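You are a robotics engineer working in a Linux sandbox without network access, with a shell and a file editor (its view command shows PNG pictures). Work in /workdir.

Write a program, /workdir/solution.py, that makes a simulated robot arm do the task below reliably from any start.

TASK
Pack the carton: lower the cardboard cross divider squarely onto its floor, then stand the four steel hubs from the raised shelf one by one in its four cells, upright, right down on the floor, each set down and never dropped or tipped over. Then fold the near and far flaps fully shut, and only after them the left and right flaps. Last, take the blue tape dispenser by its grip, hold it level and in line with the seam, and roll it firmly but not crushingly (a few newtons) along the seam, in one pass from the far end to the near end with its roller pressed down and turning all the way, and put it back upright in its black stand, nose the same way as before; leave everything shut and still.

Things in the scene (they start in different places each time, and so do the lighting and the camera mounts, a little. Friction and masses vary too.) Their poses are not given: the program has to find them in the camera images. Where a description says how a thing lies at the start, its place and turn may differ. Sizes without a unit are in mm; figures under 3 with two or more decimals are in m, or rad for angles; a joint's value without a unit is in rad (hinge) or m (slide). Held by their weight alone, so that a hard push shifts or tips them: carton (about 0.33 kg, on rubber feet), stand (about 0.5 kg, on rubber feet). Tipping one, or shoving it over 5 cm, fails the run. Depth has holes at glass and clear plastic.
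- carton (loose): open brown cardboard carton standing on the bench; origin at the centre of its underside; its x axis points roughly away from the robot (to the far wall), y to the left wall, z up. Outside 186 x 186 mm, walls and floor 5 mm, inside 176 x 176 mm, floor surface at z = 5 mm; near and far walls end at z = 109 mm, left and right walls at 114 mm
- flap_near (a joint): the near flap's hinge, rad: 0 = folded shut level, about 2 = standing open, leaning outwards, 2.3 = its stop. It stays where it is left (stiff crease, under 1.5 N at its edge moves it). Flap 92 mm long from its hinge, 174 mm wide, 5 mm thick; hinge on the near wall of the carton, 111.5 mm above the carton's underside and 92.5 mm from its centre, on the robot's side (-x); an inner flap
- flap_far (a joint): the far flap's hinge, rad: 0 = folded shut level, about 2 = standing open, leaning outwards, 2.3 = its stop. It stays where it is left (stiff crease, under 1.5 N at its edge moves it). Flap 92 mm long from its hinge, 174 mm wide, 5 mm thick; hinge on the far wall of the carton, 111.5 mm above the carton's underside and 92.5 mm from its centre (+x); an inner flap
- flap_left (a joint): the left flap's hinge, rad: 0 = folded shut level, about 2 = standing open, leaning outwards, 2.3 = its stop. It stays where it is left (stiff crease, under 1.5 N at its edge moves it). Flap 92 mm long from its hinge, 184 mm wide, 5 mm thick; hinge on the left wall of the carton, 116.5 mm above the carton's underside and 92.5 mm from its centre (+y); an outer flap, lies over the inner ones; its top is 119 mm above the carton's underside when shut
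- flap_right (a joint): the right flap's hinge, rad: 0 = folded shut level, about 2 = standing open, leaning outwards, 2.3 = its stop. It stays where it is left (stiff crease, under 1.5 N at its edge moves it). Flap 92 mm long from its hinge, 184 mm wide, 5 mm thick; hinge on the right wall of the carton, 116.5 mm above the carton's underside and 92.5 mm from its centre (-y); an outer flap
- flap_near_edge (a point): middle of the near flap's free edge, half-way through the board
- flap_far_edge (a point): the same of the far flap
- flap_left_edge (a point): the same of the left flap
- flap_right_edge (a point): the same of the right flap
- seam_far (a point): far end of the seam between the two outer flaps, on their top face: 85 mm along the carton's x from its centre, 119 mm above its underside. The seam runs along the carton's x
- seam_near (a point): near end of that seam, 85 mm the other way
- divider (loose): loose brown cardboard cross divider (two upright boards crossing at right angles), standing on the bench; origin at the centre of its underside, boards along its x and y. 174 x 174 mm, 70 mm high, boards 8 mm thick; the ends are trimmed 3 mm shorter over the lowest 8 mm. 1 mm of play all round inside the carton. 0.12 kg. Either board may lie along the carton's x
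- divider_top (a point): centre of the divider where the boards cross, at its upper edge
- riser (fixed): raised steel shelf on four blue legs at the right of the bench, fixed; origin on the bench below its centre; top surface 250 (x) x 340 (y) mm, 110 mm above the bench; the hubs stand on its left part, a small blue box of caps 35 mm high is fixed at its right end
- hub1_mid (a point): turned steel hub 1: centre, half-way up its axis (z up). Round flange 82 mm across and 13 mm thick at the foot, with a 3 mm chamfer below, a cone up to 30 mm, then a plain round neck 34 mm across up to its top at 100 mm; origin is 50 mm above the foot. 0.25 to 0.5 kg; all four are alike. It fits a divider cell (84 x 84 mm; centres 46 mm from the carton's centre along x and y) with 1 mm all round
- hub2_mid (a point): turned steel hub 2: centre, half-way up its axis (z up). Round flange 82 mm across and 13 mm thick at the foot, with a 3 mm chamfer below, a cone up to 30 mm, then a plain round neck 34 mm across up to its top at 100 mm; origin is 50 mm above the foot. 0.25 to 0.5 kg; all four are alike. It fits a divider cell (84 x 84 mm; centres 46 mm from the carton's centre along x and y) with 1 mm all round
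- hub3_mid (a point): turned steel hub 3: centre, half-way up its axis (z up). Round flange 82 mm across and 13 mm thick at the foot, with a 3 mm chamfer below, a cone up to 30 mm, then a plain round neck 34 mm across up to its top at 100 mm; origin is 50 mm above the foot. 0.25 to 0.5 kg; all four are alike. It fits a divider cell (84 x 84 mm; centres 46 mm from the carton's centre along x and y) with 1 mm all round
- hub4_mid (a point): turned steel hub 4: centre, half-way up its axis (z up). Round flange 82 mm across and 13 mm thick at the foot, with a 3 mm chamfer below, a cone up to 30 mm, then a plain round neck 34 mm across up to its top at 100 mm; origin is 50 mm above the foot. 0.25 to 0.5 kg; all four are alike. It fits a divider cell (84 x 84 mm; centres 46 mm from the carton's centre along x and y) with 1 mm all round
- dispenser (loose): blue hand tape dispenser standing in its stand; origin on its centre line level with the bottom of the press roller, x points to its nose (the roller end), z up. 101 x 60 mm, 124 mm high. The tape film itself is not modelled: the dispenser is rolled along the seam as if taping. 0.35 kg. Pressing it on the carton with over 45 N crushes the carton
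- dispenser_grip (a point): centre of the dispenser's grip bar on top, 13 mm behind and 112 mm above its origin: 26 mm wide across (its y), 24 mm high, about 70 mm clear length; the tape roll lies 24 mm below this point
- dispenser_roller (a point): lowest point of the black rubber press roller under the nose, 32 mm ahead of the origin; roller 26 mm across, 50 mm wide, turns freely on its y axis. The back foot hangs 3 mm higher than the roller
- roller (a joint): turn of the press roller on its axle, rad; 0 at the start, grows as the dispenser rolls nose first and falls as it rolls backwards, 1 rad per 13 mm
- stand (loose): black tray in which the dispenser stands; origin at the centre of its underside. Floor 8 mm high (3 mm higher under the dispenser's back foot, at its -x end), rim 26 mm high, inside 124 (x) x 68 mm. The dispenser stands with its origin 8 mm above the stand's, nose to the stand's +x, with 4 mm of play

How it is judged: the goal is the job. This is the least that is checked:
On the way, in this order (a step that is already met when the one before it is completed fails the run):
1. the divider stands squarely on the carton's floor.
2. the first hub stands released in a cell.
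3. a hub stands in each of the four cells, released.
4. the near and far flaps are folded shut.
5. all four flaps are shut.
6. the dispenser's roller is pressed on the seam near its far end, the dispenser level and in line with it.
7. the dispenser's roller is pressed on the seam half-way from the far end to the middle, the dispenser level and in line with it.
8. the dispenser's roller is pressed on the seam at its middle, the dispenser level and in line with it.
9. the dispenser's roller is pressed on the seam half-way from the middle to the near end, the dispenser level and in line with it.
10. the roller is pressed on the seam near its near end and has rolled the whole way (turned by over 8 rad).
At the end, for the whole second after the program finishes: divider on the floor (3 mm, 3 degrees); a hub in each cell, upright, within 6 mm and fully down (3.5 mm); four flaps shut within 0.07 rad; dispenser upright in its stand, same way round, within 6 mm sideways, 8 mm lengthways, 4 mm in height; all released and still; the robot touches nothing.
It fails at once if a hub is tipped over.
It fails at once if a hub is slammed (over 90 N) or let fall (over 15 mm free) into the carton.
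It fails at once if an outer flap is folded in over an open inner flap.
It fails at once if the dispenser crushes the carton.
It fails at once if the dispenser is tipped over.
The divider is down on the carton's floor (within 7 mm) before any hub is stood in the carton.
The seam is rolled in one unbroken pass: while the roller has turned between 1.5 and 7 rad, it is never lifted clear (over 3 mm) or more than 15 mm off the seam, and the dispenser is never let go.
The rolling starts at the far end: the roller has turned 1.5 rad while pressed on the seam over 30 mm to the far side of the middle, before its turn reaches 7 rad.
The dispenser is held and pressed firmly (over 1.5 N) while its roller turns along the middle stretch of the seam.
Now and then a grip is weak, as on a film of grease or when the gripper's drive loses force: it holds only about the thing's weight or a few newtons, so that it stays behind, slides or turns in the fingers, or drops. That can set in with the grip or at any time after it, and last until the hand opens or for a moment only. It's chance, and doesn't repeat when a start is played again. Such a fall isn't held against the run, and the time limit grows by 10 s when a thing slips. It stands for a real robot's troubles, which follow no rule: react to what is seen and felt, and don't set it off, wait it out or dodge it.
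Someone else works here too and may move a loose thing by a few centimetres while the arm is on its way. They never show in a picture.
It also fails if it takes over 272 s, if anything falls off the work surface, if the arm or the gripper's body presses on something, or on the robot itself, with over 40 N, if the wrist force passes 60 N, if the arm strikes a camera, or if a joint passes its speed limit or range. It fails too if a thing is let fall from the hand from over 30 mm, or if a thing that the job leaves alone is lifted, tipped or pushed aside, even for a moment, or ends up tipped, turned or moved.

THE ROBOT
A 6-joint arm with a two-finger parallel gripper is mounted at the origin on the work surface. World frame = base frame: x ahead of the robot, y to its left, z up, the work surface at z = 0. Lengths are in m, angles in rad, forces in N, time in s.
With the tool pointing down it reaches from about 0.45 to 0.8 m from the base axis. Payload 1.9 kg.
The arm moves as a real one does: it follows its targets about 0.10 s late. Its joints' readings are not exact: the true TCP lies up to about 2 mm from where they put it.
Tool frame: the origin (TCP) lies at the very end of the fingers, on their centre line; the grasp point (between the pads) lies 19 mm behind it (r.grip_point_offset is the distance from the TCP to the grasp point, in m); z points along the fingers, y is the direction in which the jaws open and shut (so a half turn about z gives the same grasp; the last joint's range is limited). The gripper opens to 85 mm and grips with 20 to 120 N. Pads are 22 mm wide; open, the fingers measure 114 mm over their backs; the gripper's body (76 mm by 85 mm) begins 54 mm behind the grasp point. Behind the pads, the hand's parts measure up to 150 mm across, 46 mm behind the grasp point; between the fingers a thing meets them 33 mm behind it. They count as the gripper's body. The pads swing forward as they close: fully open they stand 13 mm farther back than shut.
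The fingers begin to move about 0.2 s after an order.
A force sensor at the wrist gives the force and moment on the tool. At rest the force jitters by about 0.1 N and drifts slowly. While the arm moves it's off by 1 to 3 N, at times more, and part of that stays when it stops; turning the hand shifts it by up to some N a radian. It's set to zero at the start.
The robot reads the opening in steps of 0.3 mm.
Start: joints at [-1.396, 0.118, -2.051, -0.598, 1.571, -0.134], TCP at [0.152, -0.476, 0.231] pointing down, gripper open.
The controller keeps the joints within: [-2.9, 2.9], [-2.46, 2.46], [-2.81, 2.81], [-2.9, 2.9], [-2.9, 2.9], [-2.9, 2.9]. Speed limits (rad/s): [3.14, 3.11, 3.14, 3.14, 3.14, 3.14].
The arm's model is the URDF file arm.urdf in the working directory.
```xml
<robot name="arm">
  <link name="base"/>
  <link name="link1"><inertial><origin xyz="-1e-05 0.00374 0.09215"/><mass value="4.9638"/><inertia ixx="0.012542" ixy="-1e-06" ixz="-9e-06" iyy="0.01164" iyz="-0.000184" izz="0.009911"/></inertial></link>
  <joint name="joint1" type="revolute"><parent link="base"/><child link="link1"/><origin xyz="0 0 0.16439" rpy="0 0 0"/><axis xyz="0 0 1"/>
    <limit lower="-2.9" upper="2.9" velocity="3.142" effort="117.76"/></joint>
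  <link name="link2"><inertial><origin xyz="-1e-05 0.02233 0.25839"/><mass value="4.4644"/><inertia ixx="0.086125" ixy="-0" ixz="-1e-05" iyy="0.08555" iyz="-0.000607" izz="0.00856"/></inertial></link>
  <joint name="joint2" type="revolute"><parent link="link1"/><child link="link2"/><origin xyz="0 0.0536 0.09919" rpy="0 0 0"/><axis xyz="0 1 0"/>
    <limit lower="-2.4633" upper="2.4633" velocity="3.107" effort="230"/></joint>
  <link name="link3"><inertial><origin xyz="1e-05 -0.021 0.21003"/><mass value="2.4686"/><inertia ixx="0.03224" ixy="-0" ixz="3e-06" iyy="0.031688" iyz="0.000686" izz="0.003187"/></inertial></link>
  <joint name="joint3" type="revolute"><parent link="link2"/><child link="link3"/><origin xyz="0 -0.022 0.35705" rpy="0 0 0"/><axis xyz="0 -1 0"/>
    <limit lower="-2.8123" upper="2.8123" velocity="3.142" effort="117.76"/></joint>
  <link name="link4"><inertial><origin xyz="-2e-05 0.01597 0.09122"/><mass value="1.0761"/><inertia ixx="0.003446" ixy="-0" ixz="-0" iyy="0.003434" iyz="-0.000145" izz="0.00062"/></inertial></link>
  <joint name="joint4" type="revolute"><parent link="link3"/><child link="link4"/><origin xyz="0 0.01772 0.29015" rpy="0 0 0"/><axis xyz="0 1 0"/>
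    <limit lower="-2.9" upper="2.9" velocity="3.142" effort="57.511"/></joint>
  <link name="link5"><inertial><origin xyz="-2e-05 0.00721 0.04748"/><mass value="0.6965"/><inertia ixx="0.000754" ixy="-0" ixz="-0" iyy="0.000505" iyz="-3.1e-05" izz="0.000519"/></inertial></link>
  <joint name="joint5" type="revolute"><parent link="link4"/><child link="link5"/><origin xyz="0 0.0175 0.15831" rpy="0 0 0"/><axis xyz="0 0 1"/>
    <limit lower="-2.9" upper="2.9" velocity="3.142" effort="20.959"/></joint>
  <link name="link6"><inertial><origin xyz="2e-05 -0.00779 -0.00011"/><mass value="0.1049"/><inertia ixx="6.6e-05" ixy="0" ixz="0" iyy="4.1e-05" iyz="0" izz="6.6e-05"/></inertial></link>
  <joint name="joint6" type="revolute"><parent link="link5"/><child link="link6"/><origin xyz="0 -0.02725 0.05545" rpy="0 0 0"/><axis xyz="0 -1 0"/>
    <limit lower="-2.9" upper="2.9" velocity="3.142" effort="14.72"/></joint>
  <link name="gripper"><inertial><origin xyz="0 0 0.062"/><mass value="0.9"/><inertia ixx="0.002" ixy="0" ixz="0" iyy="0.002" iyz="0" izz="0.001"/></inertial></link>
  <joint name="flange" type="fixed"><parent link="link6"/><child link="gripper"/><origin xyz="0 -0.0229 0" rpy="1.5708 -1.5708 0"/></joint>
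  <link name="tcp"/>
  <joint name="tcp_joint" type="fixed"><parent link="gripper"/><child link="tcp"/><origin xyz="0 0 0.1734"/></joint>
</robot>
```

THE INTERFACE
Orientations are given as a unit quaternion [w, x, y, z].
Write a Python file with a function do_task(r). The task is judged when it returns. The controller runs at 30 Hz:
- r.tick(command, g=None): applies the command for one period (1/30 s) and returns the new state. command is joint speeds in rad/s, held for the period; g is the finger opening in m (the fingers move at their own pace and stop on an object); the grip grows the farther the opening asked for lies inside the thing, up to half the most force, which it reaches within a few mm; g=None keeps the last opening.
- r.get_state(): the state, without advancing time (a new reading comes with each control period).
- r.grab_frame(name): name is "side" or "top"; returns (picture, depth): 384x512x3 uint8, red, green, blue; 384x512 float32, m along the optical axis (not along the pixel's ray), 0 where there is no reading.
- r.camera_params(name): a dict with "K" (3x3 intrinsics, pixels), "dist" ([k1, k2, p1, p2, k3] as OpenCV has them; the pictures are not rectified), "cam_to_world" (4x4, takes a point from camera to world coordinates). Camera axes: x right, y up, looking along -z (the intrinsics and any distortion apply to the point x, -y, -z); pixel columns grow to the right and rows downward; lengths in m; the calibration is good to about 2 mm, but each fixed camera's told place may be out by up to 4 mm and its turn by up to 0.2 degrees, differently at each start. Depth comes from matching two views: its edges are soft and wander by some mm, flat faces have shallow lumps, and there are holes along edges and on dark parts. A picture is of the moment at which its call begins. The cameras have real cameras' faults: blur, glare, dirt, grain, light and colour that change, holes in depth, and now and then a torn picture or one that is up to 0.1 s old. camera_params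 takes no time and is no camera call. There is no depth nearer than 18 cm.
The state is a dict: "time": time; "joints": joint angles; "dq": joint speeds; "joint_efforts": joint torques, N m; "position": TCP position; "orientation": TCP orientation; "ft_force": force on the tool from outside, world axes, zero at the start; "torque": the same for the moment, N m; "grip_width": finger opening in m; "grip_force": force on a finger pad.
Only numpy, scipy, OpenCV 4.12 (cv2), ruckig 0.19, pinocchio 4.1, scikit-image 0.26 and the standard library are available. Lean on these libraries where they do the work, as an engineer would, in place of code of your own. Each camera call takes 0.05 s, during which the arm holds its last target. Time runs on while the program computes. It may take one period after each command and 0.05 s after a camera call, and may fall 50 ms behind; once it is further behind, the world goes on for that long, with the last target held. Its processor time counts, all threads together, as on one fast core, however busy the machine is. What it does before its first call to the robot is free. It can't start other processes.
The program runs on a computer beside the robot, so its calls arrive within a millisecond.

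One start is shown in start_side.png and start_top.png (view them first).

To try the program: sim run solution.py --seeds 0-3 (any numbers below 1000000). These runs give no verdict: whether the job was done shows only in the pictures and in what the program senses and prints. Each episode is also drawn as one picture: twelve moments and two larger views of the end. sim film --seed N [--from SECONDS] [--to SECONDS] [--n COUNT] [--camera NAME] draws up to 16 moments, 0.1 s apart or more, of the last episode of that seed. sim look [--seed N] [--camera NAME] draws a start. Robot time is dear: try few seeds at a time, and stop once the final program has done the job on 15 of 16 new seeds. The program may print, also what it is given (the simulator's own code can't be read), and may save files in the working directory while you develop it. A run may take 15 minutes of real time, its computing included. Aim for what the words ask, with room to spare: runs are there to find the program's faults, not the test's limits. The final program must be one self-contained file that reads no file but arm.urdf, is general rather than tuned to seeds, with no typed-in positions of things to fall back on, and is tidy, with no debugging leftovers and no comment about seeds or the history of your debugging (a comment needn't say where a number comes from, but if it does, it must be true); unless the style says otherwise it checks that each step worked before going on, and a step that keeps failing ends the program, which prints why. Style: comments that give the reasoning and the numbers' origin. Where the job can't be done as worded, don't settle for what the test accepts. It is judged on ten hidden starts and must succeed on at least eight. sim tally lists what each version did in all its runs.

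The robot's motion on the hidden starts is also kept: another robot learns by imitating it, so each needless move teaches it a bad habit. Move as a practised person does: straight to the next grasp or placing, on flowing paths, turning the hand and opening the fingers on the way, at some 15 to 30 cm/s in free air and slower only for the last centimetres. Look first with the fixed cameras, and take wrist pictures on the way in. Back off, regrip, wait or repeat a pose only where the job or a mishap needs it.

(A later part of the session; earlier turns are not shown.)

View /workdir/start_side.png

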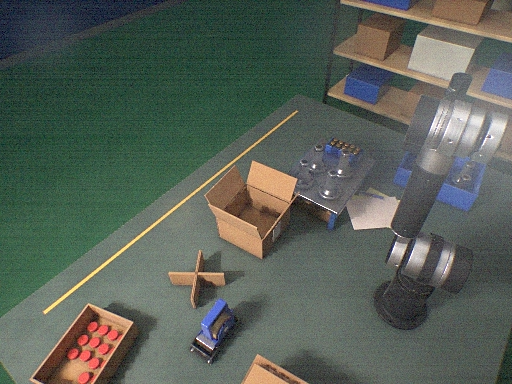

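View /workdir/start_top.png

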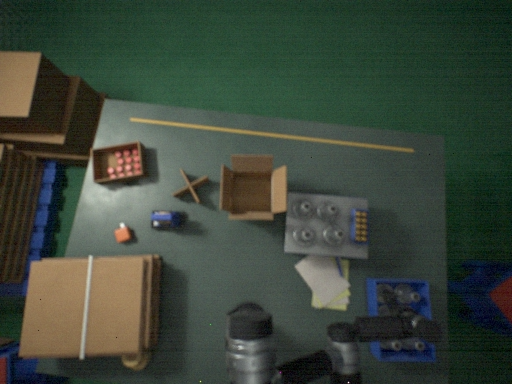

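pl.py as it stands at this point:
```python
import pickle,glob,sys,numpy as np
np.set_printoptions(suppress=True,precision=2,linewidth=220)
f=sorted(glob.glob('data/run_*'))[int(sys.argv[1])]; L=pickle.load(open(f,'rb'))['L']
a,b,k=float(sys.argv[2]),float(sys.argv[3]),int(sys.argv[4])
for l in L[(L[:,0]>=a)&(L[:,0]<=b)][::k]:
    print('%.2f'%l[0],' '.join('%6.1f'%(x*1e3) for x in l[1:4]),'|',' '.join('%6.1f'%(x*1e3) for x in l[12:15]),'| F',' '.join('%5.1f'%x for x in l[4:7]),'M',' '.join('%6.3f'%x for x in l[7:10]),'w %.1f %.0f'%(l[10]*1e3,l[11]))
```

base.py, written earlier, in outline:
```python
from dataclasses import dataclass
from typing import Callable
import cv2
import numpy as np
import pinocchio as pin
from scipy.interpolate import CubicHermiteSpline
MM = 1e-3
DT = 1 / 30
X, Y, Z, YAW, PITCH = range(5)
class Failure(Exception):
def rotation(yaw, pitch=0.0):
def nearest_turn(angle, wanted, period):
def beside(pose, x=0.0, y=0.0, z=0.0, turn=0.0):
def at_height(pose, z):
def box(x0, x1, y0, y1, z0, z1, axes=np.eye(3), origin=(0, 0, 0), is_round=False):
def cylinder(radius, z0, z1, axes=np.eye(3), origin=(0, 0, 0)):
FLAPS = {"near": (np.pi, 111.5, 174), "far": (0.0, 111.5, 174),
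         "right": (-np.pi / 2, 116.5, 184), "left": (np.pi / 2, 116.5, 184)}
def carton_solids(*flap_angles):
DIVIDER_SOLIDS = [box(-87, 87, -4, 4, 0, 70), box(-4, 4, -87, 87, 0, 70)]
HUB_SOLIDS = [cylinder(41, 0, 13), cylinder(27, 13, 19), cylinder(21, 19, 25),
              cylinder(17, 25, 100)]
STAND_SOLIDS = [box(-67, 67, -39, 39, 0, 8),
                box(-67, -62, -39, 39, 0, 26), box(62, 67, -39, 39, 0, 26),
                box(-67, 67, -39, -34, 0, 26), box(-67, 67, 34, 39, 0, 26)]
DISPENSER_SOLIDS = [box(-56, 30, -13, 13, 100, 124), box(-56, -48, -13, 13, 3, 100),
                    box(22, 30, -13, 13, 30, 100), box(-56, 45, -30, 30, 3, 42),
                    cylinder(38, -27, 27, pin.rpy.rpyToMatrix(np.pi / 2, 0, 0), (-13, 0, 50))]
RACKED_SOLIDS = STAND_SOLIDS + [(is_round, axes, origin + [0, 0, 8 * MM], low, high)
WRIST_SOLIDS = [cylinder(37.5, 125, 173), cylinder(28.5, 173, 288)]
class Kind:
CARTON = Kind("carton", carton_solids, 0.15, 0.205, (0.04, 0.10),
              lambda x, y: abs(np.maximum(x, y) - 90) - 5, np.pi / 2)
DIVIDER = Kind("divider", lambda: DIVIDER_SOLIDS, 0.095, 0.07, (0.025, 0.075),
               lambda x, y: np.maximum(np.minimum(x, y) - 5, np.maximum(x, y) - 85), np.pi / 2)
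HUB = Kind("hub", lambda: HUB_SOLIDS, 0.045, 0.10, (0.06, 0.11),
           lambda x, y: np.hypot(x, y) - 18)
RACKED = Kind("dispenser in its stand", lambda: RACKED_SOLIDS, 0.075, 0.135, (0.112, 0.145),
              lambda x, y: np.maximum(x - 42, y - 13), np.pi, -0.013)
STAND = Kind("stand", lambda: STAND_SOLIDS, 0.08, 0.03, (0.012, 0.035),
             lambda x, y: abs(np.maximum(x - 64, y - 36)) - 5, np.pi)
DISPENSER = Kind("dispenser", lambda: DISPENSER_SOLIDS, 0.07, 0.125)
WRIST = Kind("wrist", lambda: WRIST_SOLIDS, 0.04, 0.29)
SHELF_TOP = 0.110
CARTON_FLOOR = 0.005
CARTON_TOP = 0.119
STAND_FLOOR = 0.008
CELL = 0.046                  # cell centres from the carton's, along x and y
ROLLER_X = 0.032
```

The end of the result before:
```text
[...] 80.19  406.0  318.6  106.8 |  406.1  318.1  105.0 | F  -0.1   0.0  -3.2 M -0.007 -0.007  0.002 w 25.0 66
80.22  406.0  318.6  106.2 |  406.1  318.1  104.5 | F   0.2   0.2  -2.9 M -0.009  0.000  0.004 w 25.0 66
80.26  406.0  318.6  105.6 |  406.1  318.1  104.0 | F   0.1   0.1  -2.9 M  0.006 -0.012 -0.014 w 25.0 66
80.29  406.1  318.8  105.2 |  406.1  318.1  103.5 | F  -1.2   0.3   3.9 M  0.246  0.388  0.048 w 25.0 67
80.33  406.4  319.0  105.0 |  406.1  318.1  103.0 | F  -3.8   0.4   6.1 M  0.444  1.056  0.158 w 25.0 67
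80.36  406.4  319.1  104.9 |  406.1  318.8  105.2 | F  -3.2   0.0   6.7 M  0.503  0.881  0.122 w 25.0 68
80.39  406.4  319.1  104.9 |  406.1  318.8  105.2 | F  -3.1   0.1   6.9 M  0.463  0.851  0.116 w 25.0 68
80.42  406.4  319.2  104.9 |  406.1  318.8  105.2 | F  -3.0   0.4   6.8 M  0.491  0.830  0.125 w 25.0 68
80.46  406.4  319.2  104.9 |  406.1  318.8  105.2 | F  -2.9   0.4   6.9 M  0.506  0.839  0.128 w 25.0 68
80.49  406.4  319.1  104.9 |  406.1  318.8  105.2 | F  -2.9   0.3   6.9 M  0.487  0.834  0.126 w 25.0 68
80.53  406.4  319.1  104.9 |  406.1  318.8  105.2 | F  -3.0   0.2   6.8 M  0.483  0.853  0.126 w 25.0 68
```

```bash
cd /workdir; cat > idf.py <<'E'
import pickle,glob,numpy as np
np.set_printoptions(suppress=True,precision=4,linewidth=200)
L=pickle.load(open(sorted(glob.glob('data/run_*'))[-1],'rb'))['L']
q=L[:,17:23]; c=L[:,23:29]; t=L[:,0]
T=q[0]+np.cumsum(c,0)/30
v=np.gradient(q,t,axis=0); a=np.gradient(v,t,axis=0)
ok=np.ones(len(t),bool)
for i in np.where(np.diff(t)>.04)[0]: ok[i-1:i+12]=False
ok&=abs(L[:,6])<5
for j in range(6):
    m=ok&(abs(v[:,j])>.01)
    if m.sum()<30: continue
    e=T[:,j]-q[:,j]
    A=np.c_[v[:,j],np.sign(v[:,j]),a[:,j],np.ones(len(t))]
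    k=np.linalg.lstsq(A[m],e[m],rcond=None)[0]; print(j,k*[1,1e3,1,1e3],(e-A@k)[m].std()*1e3)
    for lo,hi in ((.002,.01),(.01,.03),(.03,.06),(.06,.12),(.12,.25),(.25,.5),(.5,2)):
        m=ok&(abs(v[:,j])>lo)&(abs(v[:,j])<hi)&(abs(a[:,j])<.3)
        if m.sum()>5: print('    ',lo,hi,m.sum(),'v',abs(v[m,j]).mean().round(3),'e',((e*np.sign(v[:,j]))[m].mean()*1e3).round(2),((e*np.sign(v[:,j]))[m].std()*1e3).round(2))
E
python3 idf.py; python3 pl.py -1 14.3 15.3 2; echo; python3 pl.py -1 67.3 68.6 2; python3 pl.py -1 5.0 6 2
```

```text
0 [ 0.0895  2.8322  0.0046 -0.0217] 2.7511017493786483
     0.002 0.01 250 v 0.005 e 1.24 2.05
     0.01 0.03 86 v 0.014 e 3.45 2.7
     0.12 0.25 60 v 0.188 e 17.04 3.98
     0.25 0.5 247 v 0.399 e 39.68 4.9
     0.5 2 106 v 0.587 e 55.08 5.54
1 [0.0918 0.9264 0.005  0.8439] 2.106615884951112
     0.002 0.01 24 v 0.005 e 2.0 2.63
     0.01 0.03 65 v 0.022 e 2.75 1.16
     0.03 0.06 137 v 0.04 e 4.53 1.02
     0.06 0.12 47 v 0.101 e 10.6 3.65
     0.12 0.25 394 v 0.183 e 17.31 4.27
     0.25 0.5 192 v 0.336 e 32.06 6.58
     0.5 2 34 v 0.614 e 58.41 7.1
2 [0.0888 2.1988 0.0041 0.8209] 1.5921909891845105
     0.002 0.01 61 v 0.006 e 1.29 1.35
     0.01 0.03 196 v 0.018 e 2.19 0.73
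     0.03 0.06 115 v 0.045 e 4.47 1.23
     0.06 0.12 103 v 0.084 e 8.19 2.23
     0.12 0.25 180 v 0.187 e 17.25 3.49
     0.25 0.5 97 v 0.345 e 32.28 7.41
     0.5 2 15 v 0.63 e 58.49 16.74
3 [0.0889 1.6843 0.0028 1.1129] 2.0671167102049375
     0.002 0.01 31 v 0.005 e 3.29 2.16
     0.01 0.03 66 v 0.021 e 4.6 2.11
     0.03 0.06 244 v 0.047 e 5.03 1.95
     0.06 0.12 162 v 0.083 e 8.51 2.86
     0.12 0.25 109 v 0.189 e 17.85 2.74
     0.25 0.5 131 v 0.333 e 28.94 6.64
     0.5 2 49 v 0.711 e 64.83 16.1
5 [ 0.0895  0.6022  0.0028 -0.2212] 1.3452646914125703
     0.002 0.01 255 v 0.005 e 1.08 1.28
     0.01 0.03 76 v 0.014 e 1.88 1.19
     0.12 0.25 73 v 0.19 e 17.0 2.68
     0.25 0.5 85 v 0.416 e 37.14 4.29
     0.5 2 247 v 0.924 e 83.44 32.36
14.32  539.2 -257.2  179.0 |  539.1 -256.7  173.3 | F   0.4   0.0  -0.1 M  0.001 -0.020  0.010 w 56.0 0
14.39  539.0 -257.1  173.3 |  539.1 -256.7  170.4 | F   0.6  -0.7  -0.3 M -0.013 -0.013 -0.004 w 56.0 0
14.46  538.7 -256.9  170.1 |  539.1 -256.7  170.0 | F   0.3  -0.4  -0.7 M -0.009 -0.016 -0.001 w 56.0 0
14.53  538.8 -257.0  169.8 |  539.1 -256.7  170.0 | F   0.4  -0.2   0.5 M -0.014 -0.007  0.005 w 56.0 0
14.59  539.0 -257.1  169.9 |  539.1 -256.7  170.0 | F   0.4  -0.2   0.1 M -0.017 -0.019 -0.009 w 56.0 0
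14.76  539.1 -257.1  170.1 |  539.1 -256.7  170.0 | F  -5.6   3.5  16.2 M  0.663  1.061 -0.000 w 33.1 42
14.82  539.2 -257.2  170.2 |  539.1 -256.7  170.0 | F  -0.2   0.5   2.3 M  0.216  0.192  0.002 w 32.8 61
14.89  539.2 -257.2  170.2 |  539.1 -256.7  170.0 | F  -0.2   0.4   2.3 M  0.205  0.201  0.003 w 32.8 61
14.96  539.2 -257.2  170.2 |  539.1 -256.7  170.4 | F  -0.2   0.4   2.2 M  0.212  0.176  0.003 w 32.8 61
15.03  539.1 -257.1  170.2 |  539.1 -256.7  173.4 | F   0.8  -0.8  -4.0 M -0.046 -0.102  0.002 w 32.8 60
15.09  537.6 -256.2  171.1 |  539.1 -256.7  179.4 | F  -0.4   0.3  -5.2 M  0.000  0.018  0.009 w 32.8 60
15.16  536.9 -255.8  176.6 |  539.1 -256.7  188.5 | F  -0.7   0.5  -5.5 M  0.025  0.014  0.016 w 32.8 60
15.22  537.3 -256.0  186.8 |  539.1 -256.7  200.5 | F   0.7   0.3  -4.9 M -0.026 -0.032  0.006 w 32.8 60
15.29  537.6 -256.2  199.8 |  539.1 -256.7  215.6 | F   0.2   0.4  -5.2 M -0.017 -0.029  0.008 w 32.8 60

67.33  407.9  317.9  111.8 |  407.2  317.9  106.3 | F  -0.1   0.1   0.1 M  0.005 -0.010  0.008 w 54.9 0
67.39  407.6  317.7  106.2 |  407.2  317.9  103.4 | F   0.2   0.5  -0.2 M  0.012 -0.009  0.003 w 54.9 0
67.46  407.2  317.5  103.0 |  407.2  317.9  103.0 | F   0.2  -0.1  -0.3 M  0.003 -0.015  0.014 w 54.9 0
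67.53  407.4  317.6  102.7 |  407.2  317.9  103.0 | F   0.2   0.1   0.4 M  0.001 -0.018 -0.007 w 54.9 0
67.59  407.5  317.7  102.9 |  407.2  317.9  103.0 | F   0.2   0.2   0.3 M  0.019 -0.002  0.002 w 54.9 0
67.76  407.6  317.7  102.9 |  407.2  317.9  103.0 | F  -0.9   0.8   1.3 M  0.108  0.200  0.022 w 31.7 0
67.83  407.5  317.8  102.9 |  407.2  317.9  103.0 | F   2.2  -0.1  -1.3 M  0.050 -0.391 -0.033 w 25.0 61
67.89  407.5  317.9  102.9 |  407.2  317.9  103.0 | F   1.1   0.2  -1.3 M -0.003 -0.340 -0.040 w 25.0 61
67.96  407.5  317.9  102.9 |  407.2  317.9  103.4 | F   1.1  -0.2  -1.2 M -0.014 -0.327 -0.032 w 25.0 61
68.03  407.5  317.9  103.7 |  407.2  317.9  106.5 | F   0.9   0.2  -3.2 M  0.043 -0.101  0.005 w 25.0 61
68.09  406.1  317.1  105.7 |  407.2  317.9  112.6 | F  -0.4  -0.0  -4.8 M -0.007  0.011  0.014 w 25.0 61
68.16  404.7  316.3  111.0 |  407.2  317.9  121.8 | F  -0.3  -0.7  -4.6 M -0.031  0.020  0.001 w 25.0 61
68.22  404.7  316.3  120.6 |  407.2  317.9  134.1 | F  -1.4   0.4  -4.3 M -0.004 -0.018  0.005 w 25.0 61
68.29  404.9  316.4  133.5 |  407.2  317.9  149.5 | F  -2.0  -1.1  -5.0 M -0.007 -0.025  0.004 w 25.0 61
68.36  405.2  316.6  149.2 |  407.2  317.9  166.0 | F  -0.6  -0.8  -4.4 M -0.003 -0.021  0.009 w 25.0 61
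68.42  405.6  316.8  166.4 |  407.2  317.9  182.6 | F   1.0   0.0  -4.6 M  0.000 -0.013  0.004 w 25.0 61
68.49  406.0  317.0  183.6 |  407.2  317.9  199.1 | F   0.7   0.5  -1.9 M -0.011 -0.027  0.003 w 25.0 61
68.56  406.1  317.1  200.3 |  407.2  317.9  215.2 | F   1.0  -0.8  -3.4 M -0.014 -0.015 -0.002 w 25.0 61
5.03  670.8  169.3   46.7 |  670.8  169.5   44.4 | F   0.4  -0.1  -0.7 M  0.012  0.011 -0.004 w 35.0 0
5.09  670.5  169.4   43.7 |  670.8  169.5   44.0 | F  -0.1   0.1  -1.0 M  0.000 -0.013  0.006 w 35.0 0
5.16  670.6  169.6   43.5 |  670.8  169.5   44.0 | F  -0.2  -0.2   0.0 M  0.013 -0.012  0.008 w 35.0 0
5.22  670.7  169.6   43.6 |  670.8  169.5   44.0 | F   0.1  -0.0   0.2 M  0.006 -0.020 -0.002 w 35.0 0
5.39  670.7  169.6   43.6 |  670.8  169.5   44.0 | F  -0.9  -0.2  -0.4 M -0.025  0.087 -0.011 w 11.8 0
5.46  670.8  169.6   43.7 |  670.8  169.5   44.0 | F   0.0  -0.1  -0.0 M  0.021 -0.045  0.005 w 6.7 59
5.53  670.8  169.6   43.7 |  670.8  169.5   44.0 | F  -0.2  -0.3   1.0 M -0.045  0.006  0.011 w 6.7 59
5.59  670.8  169.6   43.7 |  670.8  169.5   44.4 | F  -0.3  -0.2   1.0 M -0.039  0.002  0.017 w 6.7 59
5.66  671.0  169.7   44.4 |  670.8  169.5   47.5 | F   0.4   0.1  -1.6 M -0.023 -0.011 -0.011 w 6.7 59
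5.72  670.9  169.6   47.5 |  670.8  169.5   53.6 | F   0.8  -0.5  -1.5 M -0.017 -0.038  0.003 w 6.7 59
5.79  670.2  169.5   53.6 |  670.8  169.5   62.9 | F   0.4  -0.8  -1.6 M -0.022 -0.008 -0.011 w 6.7 59
5.86  669.4  169.4   63.2 |  670.8  169.5   75.2 | F   0.2  -0.6  -1.9 M -0.015 -0.017 -0.007 w 6.7 59
5.92  668.7  169.3   75.5 |  670.8  169.5   90.5 | F   0.8  -0.0  -0.5 M -0.023  0.000  0.001 w 6.7 59
5.99  668.7  169.3   91.1 |  670.8  169.5  107.1 | F   1.3   0.7  -1.1 M -0.023  0.005  0.003 w 6.7 59
```

```bash
cd /workdir; cat > fake.py <<'E'
import pickle,itertools,numpy as np
class Fake:
    def __init__(s,k):
        s.d=pickle.load(open(f'data/s{k}.pkl','rb')); s.it={n:itertools.cycle(f) for n,f in s.d['frames'].items()}
    def camera_params(s,n): return s.d[n]
    def grab_frame(s,n): return next(s.it[n])
    def get_state(s): return s.d['state']
E
cat > v6.py <<'E'
from base import *
from fake import Fake
np.seterr(all='ignore'); np.set_printoptions(suppress=True,precision=1)
PP=[]
for k in range(12):
    r=Fake(k); cs=[Camera(r,n) for n in('side','top')]
    for c in cs: c.look(7); c.level()
    p=search(cs,RACKED,REACH,yaw=np.pi/2)[0]
    for c in cs:
        q=fit([c],RACKED,p,[X,Y,YAW],rounds=3)[0]
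        P=c.points(q[:2]-.1,q[:2]+.1,(-.01,.15)); 
        if c.name=='side':
            PP.append((P-q[:3])@rotation(q[YAW])*1e3)
            d,m=fit([c],DISPENSER,q+[0,0,.008,0,0],[X,Y,Z,PITCH],ground=0)
            print(k,rotation(-q[YAW])@(d-q)[:3]*1e3,d[4]*57,m)
P=np.vstack(PP); ims=[]
for sel,(a,b) in ((abs(P[:,1])<9,(0,2)),((P[:,1]>17)&(P[:,1]<23),(0,2)),((P[:,1]>26)&(P[:,1]<32),(0,2)),(abs(P[:,0]+13)<12,(1,2)),((P[:,2]>15)&(P[:,2]<30),(0,1)),((P[:,2]>34)&(P[:,2]<60),(0,1))):
    im=np.full((640,680,3),255,np.uint8); o=600 if b==2 else 320
    for g in range(-80,150,10):
        cv2.line(im,(340+g*4,0),(340+g*4,640),(200,)*3 if g else (0,0,0)); cv2.line(im,(0,o-g*4),(680,o-g*4),(200,)*3 if g else (0,0,0))
    for q in P[sel]: cv2.circle(im,(int(340+q[a]*4),int(o-q[b]*4)),1,(0,0,255),-1)
    ims.append(im)
cv2.imwrite('o.png',np.vstack([np.hstack(ims[:3]),np.hstack(ims[3:])]))
E
python3 v6.py
```

View /workdir/o.png

```text
0 [-0.4  0.4  6.7] 0.3175755910458975 0.9718992248062015
1 [-0.3  0.4  6.5] -0.348332875754152 0.9689922480620154
2 [2.2 0.7 6.2] -1.4363353742020468 0.9955207166853304
3 [0.7 0.5 6.8] -0.542901465616056 0.9728915662650602
4 [1.  0.6 5.8] -0.4630709451224123 0.9967320261437909
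5 [-0.2  0.5  7.1] 0.2776180626026222 0.9712092130518234
6 [1.6 1.  6.5] -1.2301706729190691 0.9981114258734656
7 [1.4 0.6 6.8] -1.3788647219538688 0.978401727861771
8 [1.3 0.4 5.5] -0.38723947118435587 0.9913378248315688
9 [0.8 0.4 7.5] -0.7473263995189751 0.994328922495274
10 [1.2 0.7 4.9] -0.7332528431500707 0.9785794813979707
11 [-0.9  1.   7.2] 0.6833882651158742 0.9890948745910578
```

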